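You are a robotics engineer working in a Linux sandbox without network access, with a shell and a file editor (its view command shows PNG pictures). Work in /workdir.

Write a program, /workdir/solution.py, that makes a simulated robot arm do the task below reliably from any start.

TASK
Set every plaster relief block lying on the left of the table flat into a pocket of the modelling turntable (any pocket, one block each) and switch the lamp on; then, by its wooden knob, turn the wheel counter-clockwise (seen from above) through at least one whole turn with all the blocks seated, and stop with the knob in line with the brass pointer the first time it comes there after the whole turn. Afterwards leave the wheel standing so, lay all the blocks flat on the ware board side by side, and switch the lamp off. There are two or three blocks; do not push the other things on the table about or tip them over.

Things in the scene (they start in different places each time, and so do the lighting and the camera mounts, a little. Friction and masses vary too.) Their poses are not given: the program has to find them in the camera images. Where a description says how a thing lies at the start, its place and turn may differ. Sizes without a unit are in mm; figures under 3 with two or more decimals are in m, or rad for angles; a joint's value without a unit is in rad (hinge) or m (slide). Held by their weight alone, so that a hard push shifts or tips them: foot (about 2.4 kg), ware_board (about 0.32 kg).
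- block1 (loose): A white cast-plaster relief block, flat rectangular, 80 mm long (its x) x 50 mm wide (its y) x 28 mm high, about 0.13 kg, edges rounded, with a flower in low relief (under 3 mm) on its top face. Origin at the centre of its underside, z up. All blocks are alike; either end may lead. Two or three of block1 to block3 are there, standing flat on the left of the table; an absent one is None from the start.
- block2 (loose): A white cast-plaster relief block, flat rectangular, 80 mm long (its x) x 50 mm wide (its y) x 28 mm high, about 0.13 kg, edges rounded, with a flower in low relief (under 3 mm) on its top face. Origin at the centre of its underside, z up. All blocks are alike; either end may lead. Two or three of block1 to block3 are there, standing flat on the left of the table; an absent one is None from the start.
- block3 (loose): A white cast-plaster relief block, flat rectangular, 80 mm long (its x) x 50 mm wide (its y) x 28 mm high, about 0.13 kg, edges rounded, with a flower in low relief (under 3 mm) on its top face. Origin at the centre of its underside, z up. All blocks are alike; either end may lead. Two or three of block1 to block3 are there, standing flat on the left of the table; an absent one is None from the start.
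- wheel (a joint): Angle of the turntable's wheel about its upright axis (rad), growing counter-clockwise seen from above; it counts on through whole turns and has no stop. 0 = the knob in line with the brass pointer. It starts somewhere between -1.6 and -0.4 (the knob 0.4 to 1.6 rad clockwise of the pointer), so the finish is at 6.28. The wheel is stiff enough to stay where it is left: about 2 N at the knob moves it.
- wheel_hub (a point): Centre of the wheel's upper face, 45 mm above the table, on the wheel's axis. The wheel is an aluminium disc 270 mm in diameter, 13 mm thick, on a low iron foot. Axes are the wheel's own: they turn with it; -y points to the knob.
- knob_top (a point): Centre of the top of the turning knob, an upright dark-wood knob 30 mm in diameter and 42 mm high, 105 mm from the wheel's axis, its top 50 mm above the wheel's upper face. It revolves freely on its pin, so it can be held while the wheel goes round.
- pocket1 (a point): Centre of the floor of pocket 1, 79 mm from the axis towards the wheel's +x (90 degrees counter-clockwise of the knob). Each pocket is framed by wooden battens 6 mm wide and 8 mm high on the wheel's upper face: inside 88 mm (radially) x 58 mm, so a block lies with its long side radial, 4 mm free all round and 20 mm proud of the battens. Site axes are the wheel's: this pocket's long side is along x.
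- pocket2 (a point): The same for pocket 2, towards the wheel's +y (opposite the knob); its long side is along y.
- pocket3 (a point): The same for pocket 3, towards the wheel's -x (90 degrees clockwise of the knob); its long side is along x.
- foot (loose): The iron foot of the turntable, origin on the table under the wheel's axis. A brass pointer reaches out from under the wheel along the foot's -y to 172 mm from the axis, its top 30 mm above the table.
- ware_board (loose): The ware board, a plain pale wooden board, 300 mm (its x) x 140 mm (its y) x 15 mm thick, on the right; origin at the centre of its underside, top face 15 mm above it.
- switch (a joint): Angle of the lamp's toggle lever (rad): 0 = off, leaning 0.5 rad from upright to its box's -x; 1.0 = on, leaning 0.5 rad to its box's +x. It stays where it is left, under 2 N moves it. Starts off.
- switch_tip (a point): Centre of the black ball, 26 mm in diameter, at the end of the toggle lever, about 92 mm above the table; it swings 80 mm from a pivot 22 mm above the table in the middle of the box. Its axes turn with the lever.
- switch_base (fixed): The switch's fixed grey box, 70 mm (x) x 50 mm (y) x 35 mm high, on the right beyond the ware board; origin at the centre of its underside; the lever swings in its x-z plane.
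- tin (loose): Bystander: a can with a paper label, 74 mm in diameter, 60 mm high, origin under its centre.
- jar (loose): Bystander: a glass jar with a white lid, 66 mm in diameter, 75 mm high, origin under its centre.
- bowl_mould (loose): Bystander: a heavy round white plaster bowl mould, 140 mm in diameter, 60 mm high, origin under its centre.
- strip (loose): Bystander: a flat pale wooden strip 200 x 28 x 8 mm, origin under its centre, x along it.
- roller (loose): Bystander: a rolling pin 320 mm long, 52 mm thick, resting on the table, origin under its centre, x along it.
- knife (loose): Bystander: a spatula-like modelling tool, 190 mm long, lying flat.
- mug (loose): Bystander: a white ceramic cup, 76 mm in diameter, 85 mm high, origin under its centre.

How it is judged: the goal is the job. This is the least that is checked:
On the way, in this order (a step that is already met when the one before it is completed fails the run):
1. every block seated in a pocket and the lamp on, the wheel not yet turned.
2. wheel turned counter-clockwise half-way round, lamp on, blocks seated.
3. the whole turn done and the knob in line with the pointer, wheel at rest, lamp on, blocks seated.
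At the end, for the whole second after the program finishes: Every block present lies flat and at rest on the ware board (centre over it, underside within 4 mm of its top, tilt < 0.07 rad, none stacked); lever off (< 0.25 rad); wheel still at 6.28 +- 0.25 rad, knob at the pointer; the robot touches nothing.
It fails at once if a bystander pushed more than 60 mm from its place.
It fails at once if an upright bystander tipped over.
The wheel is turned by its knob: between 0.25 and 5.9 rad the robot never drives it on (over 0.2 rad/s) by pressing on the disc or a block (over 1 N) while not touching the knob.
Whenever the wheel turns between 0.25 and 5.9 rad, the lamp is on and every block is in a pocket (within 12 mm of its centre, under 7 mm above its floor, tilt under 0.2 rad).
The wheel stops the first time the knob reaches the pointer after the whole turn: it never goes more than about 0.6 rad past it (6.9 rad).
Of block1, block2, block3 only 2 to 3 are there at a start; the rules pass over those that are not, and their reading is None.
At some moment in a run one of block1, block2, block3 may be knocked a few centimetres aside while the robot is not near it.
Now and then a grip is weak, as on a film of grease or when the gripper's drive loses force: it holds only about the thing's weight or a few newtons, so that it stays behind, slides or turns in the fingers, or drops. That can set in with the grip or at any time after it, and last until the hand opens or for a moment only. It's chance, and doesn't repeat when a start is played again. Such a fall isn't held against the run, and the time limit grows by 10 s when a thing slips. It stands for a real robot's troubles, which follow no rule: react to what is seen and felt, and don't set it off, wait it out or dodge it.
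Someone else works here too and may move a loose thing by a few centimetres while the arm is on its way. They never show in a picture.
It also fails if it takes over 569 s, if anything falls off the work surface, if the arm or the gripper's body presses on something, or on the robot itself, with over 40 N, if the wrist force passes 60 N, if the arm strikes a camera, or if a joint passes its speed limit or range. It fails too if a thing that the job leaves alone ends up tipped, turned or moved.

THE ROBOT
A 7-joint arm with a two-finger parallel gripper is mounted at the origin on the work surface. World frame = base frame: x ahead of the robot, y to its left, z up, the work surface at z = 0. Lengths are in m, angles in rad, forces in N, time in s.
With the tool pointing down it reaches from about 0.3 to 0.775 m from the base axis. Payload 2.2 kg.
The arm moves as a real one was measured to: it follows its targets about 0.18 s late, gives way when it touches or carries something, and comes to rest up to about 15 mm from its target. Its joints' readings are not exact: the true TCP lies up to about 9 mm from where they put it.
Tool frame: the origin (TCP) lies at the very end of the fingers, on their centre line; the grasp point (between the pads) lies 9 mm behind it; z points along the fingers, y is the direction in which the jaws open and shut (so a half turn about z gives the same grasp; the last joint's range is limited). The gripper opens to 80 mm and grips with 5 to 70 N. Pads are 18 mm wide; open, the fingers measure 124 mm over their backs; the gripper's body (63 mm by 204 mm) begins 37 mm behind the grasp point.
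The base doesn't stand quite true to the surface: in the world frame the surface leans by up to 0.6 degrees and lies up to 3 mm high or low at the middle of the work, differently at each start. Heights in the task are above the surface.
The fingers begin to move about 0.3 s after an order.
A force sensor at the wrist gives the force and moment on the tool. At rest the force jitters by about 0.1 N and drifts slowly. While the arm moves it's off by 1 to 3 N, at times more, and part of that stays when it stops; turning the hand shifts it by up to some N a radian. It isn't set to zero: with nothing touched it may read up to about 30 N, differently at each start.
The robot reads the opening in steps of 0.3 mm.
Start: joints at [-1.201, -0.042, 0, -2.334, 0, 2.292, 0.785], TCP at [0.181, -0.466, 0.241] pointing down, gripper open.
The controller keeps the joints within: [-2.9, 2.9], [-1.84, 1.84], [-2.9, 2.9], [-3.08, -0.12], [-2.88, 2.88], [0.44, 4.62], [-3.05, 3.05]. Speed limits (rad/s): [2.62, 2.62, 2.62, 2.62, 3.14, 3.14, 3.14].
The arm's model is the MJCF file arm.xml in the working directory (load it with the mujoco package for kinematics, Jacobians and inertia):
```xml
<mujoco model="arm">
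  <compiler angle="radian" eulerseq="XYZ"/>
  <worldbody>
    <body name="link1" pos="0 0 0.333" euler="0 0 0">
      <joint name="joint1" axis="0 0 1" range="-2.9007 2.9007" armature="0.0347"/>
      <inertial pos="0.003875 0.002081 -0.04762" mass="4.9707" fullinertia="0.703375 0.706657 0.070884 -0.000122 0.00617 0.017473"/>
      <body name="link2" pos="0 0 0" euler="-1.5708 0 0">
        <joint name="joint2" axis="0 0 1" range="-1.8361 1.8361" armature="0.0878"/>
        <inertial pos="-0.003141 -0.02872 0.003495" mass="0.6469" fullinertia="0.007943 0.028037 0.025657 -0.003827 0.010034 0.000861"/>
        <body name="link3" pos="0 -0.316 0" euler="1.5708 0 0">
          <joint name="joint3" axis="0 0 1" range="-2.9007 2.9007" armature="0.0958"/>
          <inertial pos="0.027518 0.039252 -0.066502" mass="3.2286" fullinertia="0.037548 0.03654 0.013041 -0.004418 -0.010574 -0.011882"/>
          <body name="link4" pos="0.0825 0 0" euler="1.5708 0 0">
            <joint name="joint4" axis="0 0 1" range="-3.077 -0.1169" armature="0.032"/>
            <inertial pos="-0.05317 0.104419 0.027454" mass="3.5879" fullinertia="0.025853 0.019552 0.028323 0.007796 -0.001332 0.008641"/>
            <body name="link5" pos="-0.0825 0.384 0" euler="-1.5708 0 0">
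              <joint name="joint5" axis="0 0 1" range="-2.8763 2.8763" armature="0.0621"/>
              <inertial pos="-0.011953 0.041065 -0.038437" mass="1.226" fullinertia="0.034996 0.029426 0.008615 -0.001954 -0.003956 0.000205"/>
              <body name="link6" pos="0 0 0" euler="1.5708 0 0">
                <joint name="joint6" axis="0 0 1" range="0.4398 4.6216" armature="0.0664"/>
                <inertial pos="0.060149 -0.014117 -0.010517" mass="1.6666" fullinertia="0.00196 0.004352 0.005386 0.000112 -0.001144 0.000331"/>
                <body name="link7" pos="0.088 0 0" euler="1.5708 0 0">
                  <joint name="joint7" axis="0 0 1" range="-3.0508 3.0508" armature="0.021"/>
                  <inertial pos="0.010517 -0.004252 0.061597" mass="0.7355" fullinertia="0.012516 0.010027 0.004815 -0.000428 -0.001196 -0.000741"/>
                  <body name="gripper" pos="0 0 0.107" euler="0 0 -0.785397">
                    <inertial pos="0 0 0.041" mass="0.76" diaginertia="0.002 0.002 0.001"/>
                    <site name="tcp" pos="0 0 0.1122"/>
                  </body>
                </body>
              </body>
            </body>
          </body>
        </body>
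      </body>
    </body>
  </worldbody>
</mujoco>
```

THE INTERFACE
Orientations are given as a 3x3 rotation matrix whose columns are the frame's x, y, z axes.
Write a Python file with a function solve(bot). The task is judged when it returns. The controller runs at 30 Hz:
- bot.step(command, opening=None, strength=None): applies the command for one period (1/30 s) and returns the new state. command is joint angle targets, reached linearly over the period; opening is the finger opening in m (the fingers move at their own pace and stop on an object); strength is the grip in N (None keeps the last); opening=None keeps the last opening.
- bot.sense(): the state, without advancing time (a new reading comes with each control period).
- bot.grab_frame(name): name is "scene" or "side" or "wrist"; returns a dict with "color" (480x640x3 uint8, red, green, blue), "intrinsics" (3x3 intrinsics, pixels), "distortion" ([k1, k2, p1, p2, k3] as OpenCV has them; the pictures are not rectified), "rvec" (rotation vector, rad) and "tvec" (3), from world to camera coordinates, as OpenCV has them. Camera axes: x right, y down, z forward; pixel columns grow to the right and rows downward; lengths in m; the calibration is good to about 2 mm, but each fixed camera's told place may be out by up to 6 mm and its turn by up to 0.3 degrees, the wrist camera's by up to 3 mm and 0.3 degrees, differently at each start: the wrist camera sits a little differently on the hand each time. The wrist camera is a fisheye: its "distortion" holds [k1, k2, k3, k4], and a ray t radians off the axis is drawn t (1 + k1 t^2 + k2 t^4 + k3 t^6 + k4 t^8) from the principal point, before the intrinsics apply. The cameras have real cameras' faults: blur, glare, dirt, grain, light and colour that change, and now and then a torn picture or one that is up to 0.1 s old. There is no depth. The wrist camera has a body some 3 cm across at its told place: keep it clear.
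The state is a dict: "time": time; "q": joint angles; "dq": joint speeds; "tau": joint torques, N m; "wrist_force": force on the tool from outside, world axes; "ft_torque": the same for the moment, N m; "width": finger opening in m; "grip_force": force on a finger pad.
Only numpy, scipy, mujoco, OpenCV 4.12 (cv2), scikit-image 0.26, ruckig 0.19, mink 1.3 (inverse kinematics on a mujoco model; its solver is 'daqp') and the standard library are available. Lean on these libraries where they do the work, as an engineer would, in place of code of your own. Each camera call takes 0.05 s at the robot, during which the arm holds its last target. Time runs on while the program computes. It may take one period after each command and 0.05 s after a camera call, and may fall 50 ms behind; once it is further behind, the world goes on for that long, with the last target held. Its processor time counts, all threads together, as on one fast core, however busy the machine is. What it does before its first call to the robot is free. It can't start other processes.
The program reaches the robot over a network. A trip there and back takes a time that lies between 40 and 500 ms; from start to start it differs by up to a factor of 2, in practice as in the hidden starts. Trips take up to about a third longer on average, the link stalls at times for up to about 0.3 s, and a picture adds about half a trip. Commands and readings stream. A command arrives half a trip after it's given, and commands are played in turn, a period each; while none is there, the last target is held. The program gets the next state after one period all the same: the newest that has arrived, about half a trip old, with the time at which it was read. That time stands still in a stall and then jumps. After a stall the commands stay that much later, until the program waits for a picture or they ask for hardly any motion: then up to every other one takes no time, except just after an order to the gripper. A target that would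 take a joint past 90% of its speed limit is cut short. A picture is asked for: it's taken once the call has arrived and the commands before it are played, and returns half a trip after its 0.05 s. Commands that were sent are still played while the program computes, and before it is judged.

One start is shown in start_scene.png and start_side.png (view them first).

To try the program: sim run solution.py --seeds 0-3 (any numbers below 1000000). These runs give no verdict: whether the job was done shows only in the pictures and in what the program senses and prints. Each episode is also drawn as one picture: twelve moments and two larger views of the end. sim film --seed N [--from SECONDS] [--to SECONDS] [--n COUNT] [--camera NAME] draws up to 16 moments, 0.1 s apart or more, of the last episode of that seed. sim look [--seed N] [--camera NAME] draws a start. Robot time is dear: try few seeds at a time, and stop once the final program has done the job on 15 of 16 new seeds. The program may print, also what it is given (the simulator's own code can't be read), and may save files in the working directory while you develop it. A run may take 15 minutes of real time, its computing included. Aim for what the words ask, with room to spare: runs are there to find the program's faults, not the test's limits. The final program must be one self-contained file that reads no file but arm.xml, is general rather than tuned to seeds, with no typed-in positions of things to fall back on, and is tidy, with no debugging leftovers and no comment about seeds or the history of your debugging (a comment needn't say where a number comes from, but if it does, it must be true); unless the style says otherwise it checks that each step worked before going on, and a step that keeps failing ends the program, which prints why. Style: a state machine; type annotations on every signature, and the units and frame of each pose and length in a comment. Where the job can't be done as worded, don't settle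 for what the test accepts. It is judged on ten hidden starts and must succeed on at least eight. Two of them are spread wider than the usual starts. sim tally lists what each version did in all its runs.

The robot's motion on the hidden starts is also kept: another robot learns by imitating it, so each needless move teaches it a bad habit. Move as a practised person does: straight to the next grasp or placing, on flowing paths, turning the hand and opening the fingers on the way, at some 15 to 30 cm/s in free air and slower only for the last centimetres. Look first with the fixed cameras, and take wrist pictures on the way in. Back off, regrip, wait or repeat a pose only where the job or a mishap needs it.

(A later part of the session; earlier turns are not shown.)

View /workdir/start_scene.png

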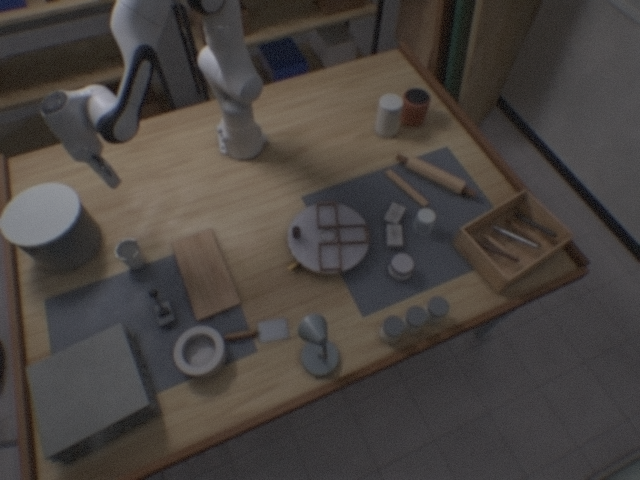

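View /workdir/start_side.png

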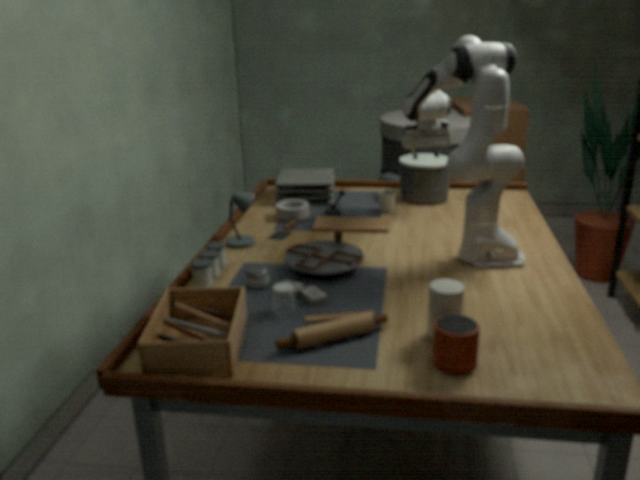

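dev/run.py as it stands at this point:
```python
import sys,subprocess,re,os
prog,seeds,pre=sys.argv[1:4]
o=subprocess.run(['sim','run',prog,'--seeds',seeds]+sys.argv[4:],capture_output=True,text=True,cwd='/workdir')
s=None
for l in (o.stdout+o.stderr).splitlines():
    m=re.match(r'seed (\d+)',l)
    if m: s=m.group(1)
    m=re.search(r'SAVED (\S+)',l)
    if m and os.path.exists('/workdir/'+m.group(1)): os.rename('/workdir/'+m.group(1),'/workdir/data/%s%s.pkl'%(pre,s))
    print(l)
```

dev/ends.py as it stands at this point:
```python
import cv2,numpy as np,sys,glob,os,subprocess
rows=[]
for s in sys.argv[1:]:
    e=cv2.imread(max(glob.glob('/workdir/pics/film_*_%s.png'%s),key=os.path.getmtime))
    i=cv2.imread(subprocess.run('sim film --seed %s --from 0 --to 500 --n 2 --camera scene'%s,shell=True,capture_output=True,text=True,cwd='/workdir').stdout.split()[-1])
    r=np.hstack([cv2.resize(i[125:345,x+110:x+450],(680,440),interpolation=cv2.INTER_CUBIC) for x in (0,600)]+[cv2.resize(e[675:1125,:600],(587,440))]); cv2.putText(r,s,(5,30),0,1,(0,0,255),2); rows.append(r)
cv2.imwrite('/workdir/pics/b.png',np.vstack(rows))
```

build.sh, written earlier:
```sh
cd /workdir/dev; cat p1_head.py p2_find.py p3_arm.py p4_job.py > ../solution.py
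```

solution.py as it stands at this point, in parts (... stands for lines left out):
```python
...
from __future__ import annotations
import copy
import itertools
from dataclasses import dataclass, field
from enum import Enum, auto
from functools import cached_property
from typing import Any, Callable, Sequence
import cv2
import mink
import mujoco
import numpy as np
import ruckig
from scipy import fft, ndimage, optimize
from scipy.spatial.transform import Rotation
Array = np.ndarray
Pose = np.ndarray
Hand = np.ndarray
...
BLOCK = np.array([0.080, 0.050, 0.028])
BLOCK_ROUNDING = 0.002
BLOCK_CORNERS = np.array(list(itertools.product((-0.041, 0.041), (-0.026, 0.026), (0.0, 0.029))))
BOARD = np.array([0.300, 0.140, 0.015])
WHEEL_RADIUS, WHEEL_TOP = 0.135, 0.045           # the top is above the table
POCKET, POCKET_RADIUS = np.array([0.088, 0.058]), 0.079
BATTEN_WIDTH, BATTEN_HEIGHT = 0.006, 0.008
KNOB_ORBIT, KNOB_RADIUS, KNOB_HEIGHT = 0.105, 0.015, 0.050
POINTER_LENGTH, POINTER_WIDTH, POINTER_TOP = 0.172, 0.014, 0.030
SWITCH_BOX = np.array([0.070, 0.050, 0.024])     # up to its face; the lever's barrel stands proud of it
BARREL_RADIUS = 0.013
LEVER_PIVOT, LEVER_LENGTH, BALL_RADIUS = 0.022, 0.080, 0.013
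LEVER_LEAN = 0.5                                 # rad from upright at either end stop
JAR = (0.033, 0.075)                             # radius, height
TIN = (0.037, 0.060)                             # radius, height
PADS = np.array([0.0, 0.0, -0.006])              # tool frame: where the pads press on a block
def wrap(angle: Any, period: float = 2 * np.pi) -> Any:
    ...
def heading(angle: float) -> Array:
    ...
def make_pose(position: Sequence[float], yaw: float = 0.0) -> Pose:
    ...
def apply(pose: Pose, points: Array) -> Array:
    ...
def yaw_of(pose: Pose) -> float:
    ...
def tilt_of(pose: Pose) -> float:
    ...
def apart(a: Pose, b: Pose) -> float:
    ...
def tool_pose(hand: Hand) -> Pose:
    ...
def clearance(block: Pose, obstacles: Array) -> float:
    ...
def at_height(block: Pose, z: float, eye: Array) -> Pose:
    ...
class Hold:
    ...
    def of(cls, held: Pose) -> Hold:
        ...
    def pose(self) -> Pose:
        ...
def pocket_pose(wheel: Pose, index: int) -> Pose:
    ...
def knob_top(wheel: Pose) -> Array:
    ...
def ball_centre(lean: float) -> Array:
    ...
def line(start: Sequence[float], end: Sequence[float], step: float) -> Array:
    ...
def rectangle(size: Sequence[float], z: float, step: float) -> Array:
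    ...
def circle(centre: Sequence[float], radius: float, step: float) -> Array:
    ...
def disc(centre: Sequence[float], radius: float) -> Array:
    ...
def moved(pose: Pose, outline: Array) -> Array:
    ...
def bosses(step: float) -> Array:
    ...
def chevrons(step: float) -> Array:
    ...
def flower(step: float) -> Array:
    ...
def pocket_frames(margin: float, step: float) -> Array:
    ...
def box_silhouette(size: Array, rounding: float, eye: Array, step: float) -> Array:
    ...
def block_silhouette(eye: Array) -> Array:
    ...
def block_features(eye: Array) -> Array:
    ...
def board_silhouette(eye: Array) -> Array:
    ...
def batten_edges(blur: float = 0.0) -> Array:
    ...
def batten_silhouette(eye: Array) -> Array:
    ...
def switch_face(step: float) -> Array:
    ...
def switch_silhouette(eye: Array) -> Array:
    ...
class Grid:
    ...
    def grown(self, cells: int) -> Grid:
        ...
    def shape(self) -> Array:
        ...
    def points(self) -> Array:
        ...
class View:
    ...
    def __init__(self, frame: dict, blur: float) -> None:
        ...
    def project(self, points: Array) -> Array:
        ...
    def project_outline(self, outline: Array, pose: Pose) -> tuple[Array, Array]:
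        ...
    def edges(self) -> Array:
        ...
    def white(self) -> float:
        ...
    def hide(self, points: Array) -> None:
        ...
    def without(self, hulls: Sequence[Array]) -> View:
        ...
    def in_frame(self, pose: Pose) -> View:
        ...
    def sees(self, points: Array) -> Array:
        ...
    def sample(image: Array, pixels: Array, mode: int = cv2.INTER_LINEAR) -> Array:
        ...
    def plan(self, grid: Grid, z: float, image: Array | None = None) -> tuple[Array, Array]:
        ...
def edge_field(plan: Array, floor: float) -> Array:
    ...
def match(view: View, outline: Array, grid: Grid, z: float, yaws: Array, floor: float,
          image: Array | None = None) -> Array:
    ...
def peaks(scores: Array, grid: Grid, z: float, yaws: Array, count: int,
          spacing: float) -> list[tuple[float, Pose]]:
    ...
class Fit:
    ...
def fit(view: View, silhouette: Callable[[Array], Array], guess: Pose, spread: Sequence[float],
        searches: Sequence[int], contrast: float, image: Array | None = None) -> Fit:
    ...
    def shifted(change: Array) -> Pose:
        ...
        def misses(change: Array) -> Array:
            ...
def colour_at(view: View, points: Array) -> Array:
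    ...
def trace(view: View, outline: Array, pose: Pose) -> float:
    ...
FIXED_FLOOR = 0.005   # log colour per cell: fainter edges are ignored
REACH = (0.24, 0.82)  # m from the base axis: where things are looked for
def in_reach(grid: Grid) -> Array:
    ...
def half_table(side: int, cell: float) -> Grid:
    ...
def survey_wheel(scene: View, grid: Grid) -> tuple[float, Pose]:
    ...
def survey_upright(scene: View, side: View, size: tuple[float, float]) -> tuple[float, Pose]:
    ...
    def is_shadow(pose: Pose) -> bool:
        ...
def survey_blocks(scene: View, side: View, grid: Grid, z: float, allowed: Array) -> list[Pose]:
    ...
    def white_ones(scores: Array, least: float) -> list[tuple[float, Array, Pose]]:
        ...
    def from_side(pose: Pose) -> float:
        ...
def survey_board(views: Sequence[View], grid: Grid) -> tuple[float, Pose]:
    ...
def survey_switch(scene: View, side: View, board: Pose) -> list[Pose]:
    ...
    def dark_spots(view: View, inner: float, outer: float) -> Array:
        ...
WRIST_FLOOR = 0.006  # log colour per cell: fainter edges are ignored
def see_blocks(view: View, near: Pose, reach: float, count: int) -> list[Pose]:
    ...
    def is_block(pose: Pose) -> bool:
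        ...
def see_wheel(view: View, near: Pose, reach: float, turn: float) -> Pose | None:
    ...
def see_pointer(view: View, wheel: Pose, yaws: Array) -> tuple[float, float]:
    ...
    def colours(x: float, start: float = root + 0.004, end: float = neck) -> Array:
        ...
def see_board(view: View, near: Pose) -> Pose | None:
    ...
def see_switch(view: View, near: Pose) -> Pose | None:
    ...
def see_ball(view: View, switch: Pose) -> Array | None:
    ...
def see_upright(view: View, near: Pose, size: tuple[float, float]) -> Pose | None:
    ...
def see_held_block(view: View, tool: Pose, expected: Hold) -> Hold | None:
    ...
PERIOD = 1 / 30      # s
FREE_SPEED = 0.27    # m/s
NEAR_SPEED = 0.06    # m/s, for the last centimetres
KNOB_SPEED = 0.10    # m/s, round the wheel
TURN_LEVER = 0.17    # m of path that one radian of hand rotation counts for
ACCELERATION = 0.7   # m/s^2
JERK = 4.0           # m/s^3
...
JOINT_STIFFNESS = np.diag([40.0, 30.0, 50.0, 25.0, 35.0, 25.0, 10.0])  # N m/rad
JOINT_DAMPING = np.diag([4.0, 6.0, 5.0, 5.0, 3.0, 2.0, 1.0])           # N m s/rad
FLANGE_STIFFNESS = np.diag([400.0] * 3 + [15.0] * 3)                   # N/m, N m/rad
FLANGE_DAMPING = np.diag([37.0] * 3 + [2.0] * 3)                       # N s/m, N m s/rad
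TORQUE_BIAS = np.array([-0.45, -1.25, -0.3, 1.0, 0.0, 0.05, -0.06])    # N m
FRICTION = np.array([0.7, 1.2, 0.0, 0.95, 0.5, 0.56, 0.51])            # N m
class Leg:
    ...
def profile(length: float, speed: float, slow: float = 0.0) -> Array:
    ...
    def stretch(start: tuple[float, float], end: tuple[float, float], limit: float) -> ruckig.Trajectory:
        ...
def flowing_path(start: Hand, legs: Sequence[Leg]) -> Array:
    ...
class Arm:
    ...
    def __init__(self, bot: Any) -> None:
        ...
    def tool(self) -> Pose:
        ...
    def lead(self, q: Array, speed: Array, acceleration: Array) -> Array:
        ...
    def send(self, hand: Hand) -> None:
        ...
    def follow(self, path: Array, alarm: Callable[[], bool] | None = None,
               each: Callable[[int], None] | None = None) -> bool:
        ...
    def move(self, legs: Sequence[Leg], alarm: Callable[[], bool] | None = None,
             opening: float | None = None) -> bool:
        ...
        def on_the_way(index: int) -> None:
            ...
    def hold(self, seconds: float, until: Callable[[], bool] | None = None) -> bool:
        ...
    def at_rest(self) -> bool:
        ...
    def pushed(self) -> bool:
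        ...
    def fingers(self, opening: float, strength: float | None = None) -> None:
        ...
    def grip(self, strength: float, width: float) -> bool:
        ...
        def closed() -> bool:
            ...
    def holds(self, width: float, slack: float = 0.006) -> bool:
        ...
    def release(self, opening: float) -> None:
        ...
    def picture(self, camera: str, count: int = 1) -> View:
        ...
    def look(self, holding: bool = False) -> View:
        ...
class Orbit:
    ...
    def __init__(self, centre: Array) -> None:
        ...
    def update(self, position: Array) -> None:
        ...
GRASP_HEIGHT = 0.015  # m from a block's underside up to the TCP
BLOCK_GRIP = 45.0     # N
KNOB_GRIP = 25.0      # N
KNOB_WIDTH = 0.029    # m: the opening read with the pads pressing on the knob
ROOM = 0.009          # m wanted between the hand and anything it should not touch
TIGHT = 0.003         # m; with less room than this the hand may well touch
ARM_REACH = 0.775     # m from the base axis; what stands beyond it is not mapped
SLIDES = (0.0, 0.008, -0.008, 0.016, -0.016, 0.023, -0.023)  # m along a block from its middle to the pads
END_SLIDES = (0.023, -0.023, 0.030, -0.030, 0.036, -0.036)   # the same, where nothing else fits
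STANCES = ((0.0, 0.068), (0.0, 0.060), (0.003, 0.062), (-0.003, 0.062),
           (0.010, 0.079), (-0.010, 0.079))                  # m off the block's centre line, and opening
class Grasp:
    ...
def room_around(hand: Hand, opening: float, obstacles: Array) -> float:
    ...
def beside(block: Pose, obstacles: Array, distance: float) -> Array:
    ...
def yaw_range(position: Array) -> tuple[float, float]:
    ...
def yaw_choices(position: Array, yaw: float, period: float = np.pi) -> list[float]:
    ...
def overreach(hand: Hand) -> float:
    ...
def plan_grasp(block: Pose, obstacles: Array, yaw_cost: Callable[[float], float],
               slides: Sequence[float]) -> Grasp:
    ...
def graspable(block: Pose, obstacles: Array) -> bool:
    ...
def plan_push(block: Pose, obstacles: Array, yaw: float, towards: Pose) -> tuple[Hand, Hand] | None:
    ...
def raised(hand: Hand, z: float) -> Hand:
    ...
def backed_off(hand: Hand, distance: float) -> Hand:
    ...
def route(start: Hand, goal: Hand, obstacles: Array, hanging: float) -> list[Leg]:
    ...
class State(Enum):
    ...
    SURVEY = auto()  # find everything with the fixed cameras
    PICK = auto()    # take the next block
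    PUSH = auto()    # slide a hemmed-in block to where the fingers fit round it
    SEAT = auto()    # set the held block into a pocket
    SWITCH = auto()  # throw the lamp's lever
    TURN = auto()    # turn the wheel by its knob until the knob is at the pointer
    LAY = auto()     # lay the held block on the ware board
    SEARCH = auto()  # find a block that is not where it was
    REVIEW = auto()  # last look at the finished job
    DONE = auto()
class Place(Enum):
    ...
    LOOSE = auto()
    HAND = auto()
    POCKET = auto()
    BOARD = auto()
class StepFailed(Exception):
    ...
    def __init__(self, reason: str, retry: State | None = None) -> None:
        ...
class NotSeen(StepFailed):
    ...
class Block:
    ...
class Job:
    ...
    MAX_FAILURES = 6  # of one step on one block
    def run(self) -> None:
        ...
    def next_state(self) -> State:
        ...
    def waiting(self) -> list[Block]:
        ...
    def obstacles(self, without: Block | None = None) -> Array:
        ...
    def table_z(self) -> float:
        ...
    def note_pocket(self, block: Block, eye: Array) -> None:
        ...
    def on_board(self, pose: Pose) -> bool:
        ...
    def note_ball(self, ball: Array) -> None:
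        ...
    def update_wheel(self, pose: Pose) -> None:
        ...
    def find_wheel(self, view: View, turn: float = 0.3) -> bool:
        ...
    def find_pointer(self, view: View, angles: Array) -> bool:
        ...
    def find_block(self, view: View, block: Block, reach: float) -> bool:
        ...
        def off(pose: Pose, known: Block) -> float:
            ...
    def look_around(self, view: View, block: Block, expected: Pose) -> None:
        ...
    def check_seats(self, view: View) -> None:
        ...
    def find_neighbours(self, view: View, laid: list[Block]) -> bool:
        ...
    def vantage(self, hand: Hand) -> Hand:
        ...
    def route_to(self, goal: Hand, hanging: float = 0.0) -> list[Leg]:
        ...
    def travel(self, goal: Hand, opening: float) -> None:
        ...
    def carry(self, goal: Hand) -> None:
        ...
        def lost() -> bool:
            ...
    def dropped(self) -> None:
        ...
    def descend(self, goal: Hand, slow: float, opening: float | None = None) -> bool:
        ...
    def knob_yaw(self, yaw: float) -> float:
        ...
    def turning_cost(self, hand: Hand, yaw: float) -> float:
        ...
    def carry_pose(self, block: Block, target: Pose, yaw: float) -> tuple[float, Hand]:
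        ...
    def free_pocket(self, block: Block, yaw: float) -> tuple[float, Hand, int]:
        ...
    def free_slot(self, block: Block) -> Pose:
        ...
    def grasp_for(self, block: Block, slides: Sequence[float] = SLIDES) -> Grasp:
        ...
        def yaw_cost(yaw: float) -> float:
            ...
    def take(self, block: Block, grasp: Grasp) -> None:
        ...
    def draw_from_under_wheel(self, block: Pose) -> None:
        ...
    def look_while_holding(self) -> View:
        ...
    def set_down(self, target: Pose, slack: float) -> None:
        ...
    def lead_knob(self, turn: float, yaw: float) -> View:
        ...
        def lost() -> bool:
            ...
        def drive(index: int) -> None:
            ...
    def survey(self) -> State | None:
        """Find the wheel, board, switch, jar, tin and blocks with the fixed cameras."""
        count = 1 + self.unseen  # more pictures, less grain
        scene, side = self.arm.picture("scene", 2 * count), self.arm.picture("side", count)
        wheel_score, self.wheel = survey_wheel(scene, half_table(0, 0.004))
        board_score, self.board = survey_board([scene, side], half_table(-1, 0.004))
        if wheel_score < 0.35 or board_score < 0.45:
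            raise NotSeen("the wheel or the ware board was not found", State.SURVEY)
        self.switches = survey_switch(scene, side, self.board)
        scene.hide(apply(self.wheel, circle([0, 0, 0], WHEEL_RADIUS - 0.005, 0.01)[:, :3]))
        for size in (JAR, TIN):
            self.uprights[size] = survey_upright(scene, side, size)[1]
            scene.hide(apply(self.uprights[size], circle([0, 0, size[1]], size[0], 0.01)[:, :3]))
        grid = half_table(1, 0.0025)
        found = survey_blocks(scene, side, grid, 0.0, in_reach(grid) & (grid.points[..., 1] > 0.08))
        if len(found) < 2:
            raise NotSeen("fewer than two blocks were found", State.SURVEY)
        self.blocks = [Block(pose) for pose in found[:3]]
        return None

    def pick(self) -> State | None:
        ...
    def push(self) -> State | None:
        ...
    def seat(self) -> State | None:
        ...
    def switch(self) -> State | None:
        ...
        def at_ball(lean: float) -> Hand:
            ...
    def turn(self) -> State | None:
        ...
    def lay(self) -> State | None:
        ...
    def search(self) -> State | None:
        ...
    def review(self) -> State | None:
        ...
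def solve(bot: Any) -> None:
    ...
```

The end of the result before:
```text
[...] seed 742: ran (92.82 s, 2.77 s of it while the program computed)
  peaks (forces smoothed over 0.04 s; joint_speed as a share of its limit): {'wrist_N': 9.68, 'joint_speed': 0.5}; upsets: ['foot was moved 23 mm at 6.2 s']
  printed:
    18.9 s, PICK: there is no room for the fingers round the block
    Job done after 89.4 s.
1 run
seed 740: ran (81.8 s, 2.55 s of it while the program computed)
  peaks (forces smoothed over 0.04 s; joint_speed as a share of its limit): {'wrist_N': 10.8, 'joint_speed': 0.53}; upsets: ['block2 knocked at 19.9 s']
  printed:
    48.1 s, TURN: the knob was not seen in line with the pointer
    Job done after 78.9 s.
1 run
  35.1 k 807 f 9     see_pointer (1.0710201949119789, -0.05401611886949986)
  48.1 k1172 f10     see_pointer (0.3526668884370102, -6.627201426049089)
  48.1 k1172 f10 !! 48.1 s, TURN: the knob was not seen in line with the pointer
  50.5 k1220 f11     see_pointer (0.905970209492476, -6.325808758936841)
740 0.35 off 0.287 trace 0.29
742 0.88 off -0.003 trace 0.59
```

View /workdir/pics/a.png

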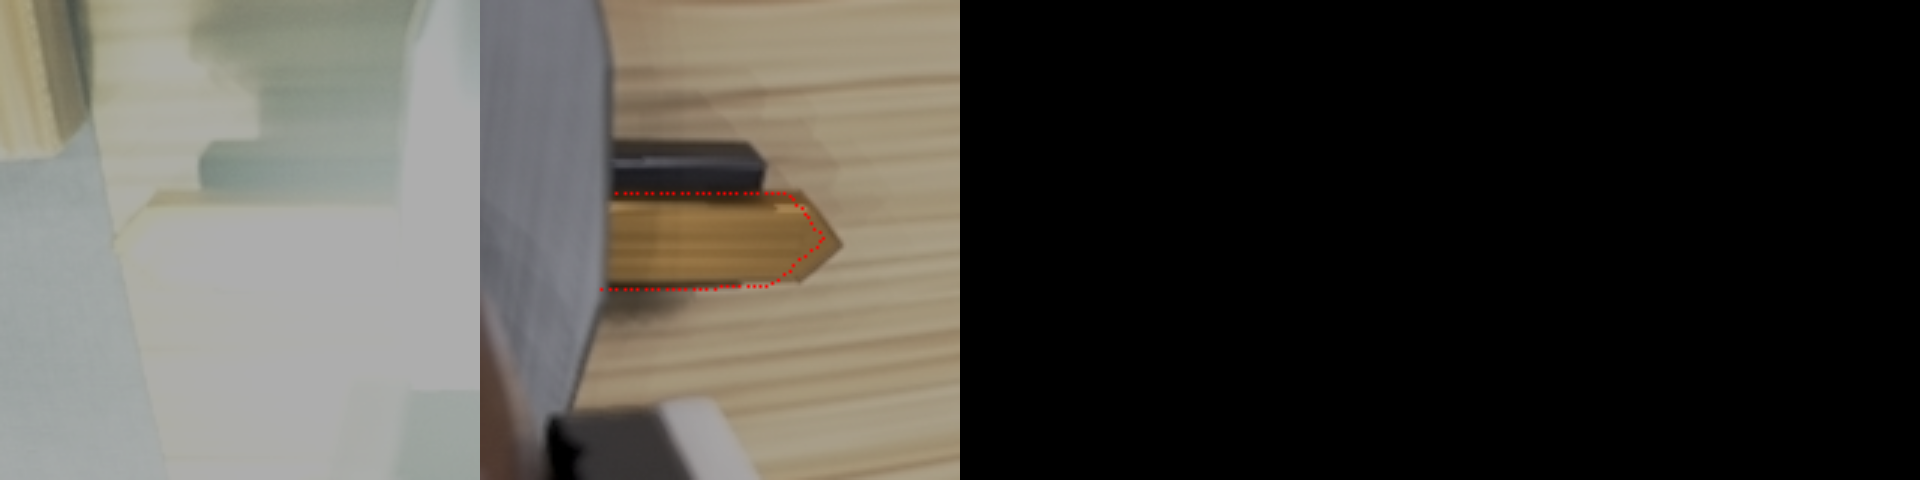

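```bash
cd /workdir/dev; python run.py dev/probe0.py 800-831 s | grep -c ran; python t3.py $(seq 800 831)
```

View /workdir/pics/s0.png

View /workdir/pics/s1.png

```text
32
800 0.60 0.73 3 | 801 0.67 0.84 2 | 802 0.68 0.92 2 | 803 0.65 0.58 3 | 804 0.59 0.58 2 | 805 0.66 0.52 3 | 806 0.61 0.94 2 | 807 0.69 0.81 3 | 808 0.47 0.58 3 | 809 0.68 0.60 3 | 810 0.54 0.80 2 | 811 0.67 1.02 2 | 812 0.68 0.83 3 | 813 0.62 0.84 3 | 814 0.71 0.75 2 | 815 0.70 0.98 3 | 816 0.65 0.67 2 | 817 0.74 0.91 3 | 818 0.66 0.85 3 | 819 0.70 0.74 2 | 820 0.67 0.70 3 | 821 0.73 0.95 3 | 822 0.67 0.63 3 | 823 0.66 0.65 3 | 824 0.69 0.80 2 | 825 0.69 0.99 3 | 826 0.59 0.60 2 | 827 0.64 0.68 3 | 828 0.66 0.79 2 | 829 0.67 0.81 2 | 830 0.68 0.78 3 | 831 0.67 0.68 2 |
```

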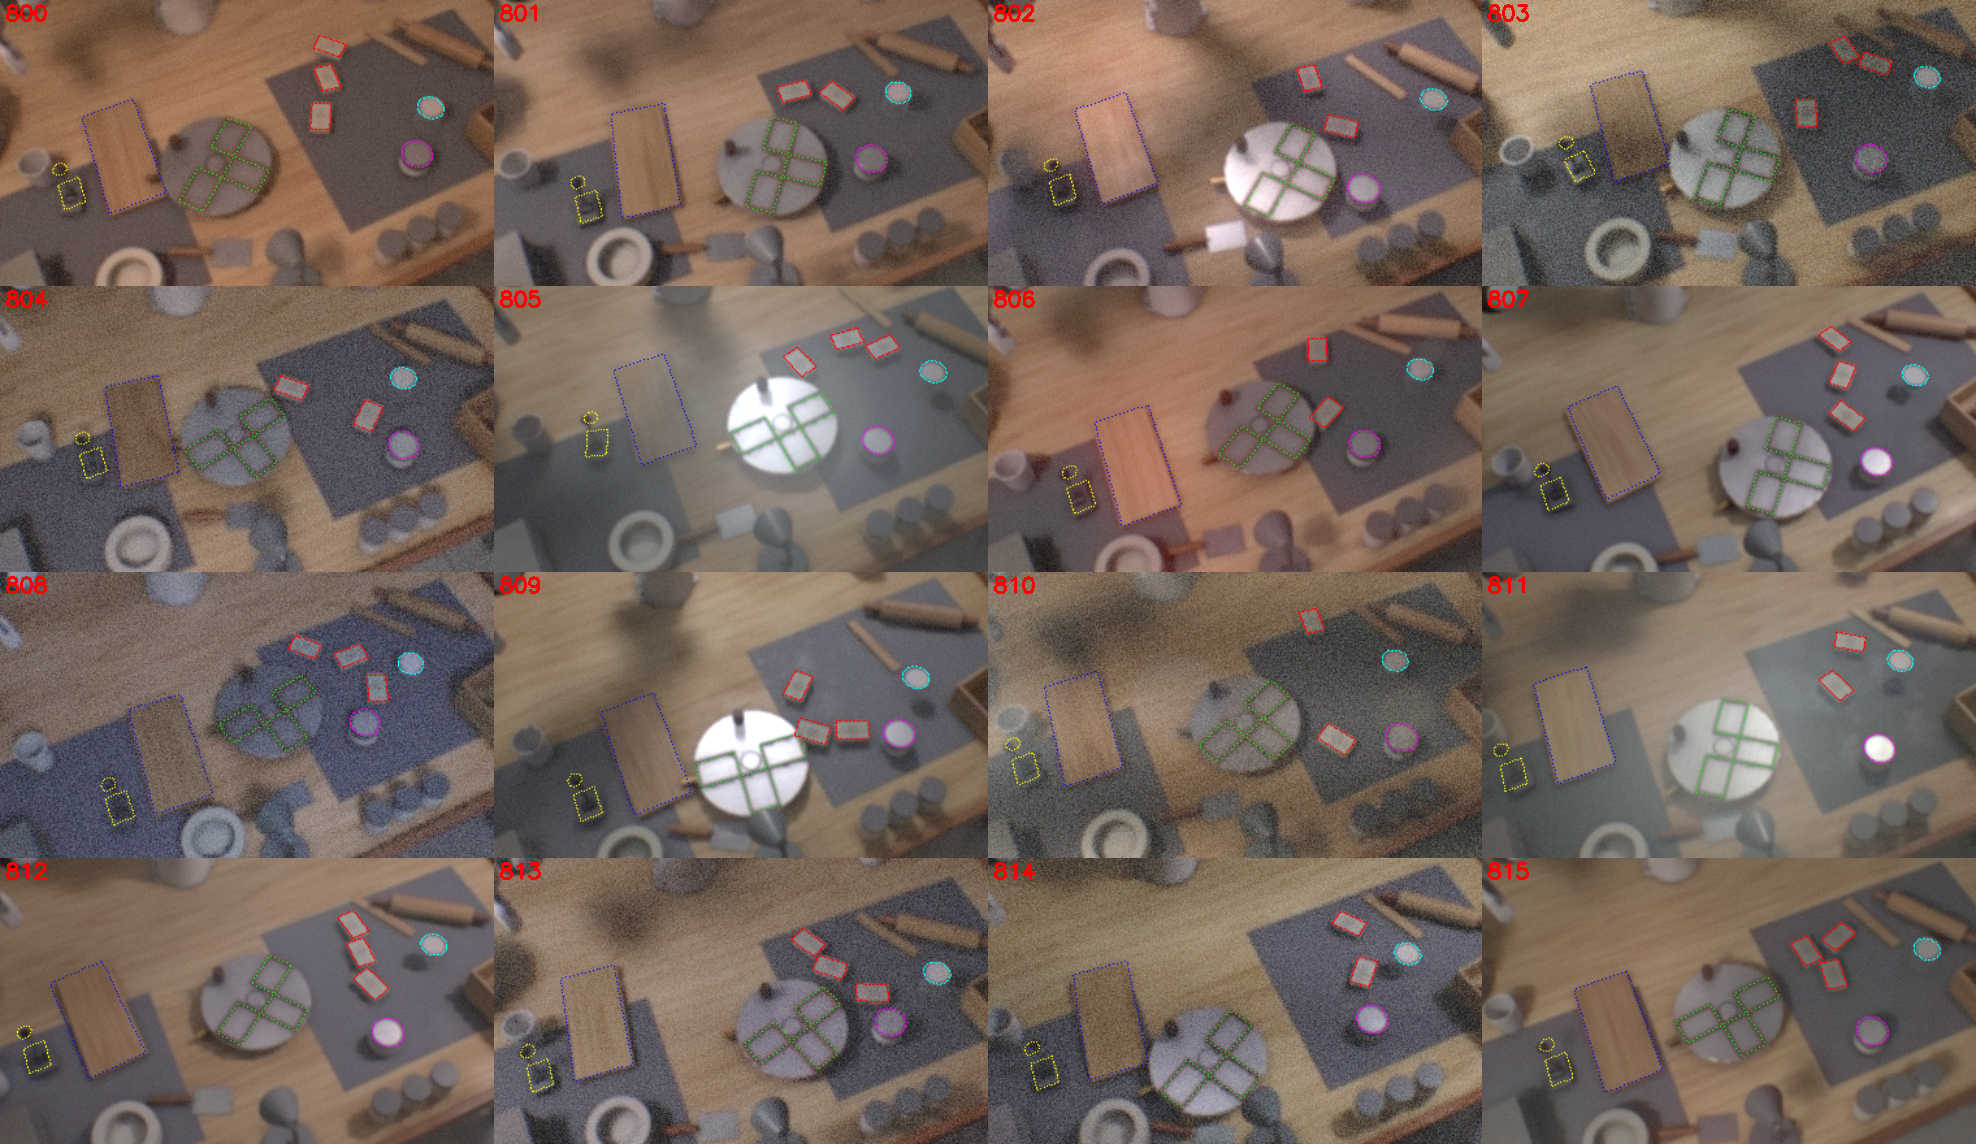

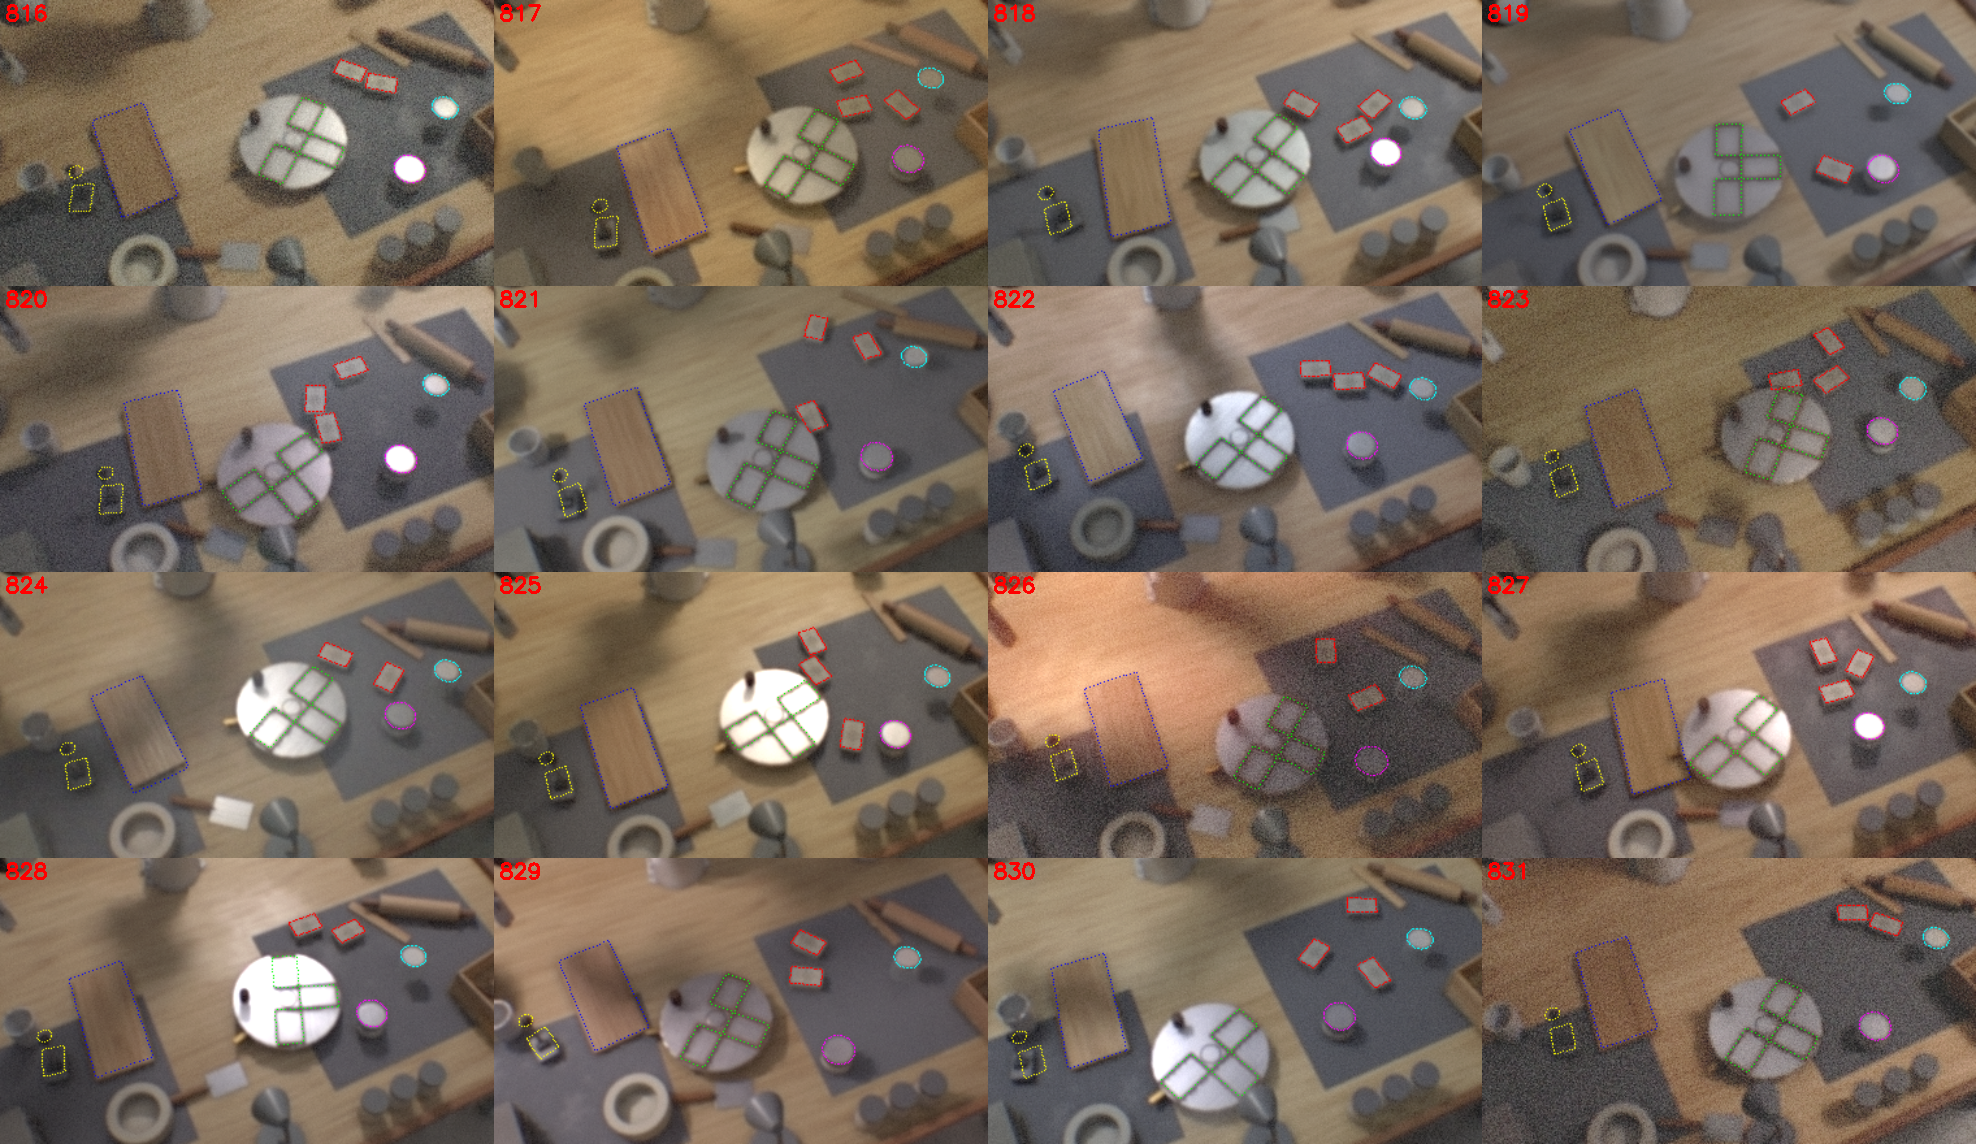

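```bash
cd /workdir/dev; sed -i 's/board_score < 0.45/board_score < 0.38/' p4_job.py; sh build.sh; cd ..; python -m pyflakes solution.py; awk 'length>110' solution.py; md5sum solution.py; sim run solution.py --seeds 750-753 | grep -v drawn; python dev/ends.py 750 751 752 753
```

View /workdir/pics/b.png

```text
3a699d5c550dc72e1e4e44867311d60b  solution.py
seed 750: ran (82.19 s, 1.82 s of it while the program computed)
  peaks (forces smoothed over 0.04 s; joint_speed as a share of its limit): {'wrist_N': 9.8, 'joint_speed': 0.47}
  printed:
    Job done after 80.6 s.
seed 751: ran (104.85 s, 2.68 s of it while the program computed)
  peaks (forces smoothed over 0.04 s; joint_speed as a share of its limit): {'wrist_N': 9.79, 'joint_speed': 0.46}; upsets: ['block3 knocked at 68.2 s']
  printed:
    Job done after 103.2 s.
seed 752: ran (110.63 s, 2.97 s of it while the program computed)
  peaks (forces smoothed over 0.04 s; joint_speed as a share of its limit): {'wrist_N': 9.76, 'joint_speed': 0.61}; upsets: ['block1 was moved 16 mm at 7.7 s']
  printed:
    86.5 s, LAY: the block slipped out of the fingers
    92.1 s, LAY: the block slipped out of the fingers
    Job done after 109.1 s.
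seed 753: ran (83.28 s, 2.12 s of it while the program computed)
  peaks (forces smoothed over 0.04 s; joint_speed as a share of its limit): {'wrist_N': 8.76, 'joint_speed': 0.59}; upsets: ['foot was moved 29 mm at 11.7 s', 'block2 knocked at 33.1 s']
  printed:
    13.1 s, SEAT: the pocket was not seen
    Job done after 81.7 s.
4 run
```

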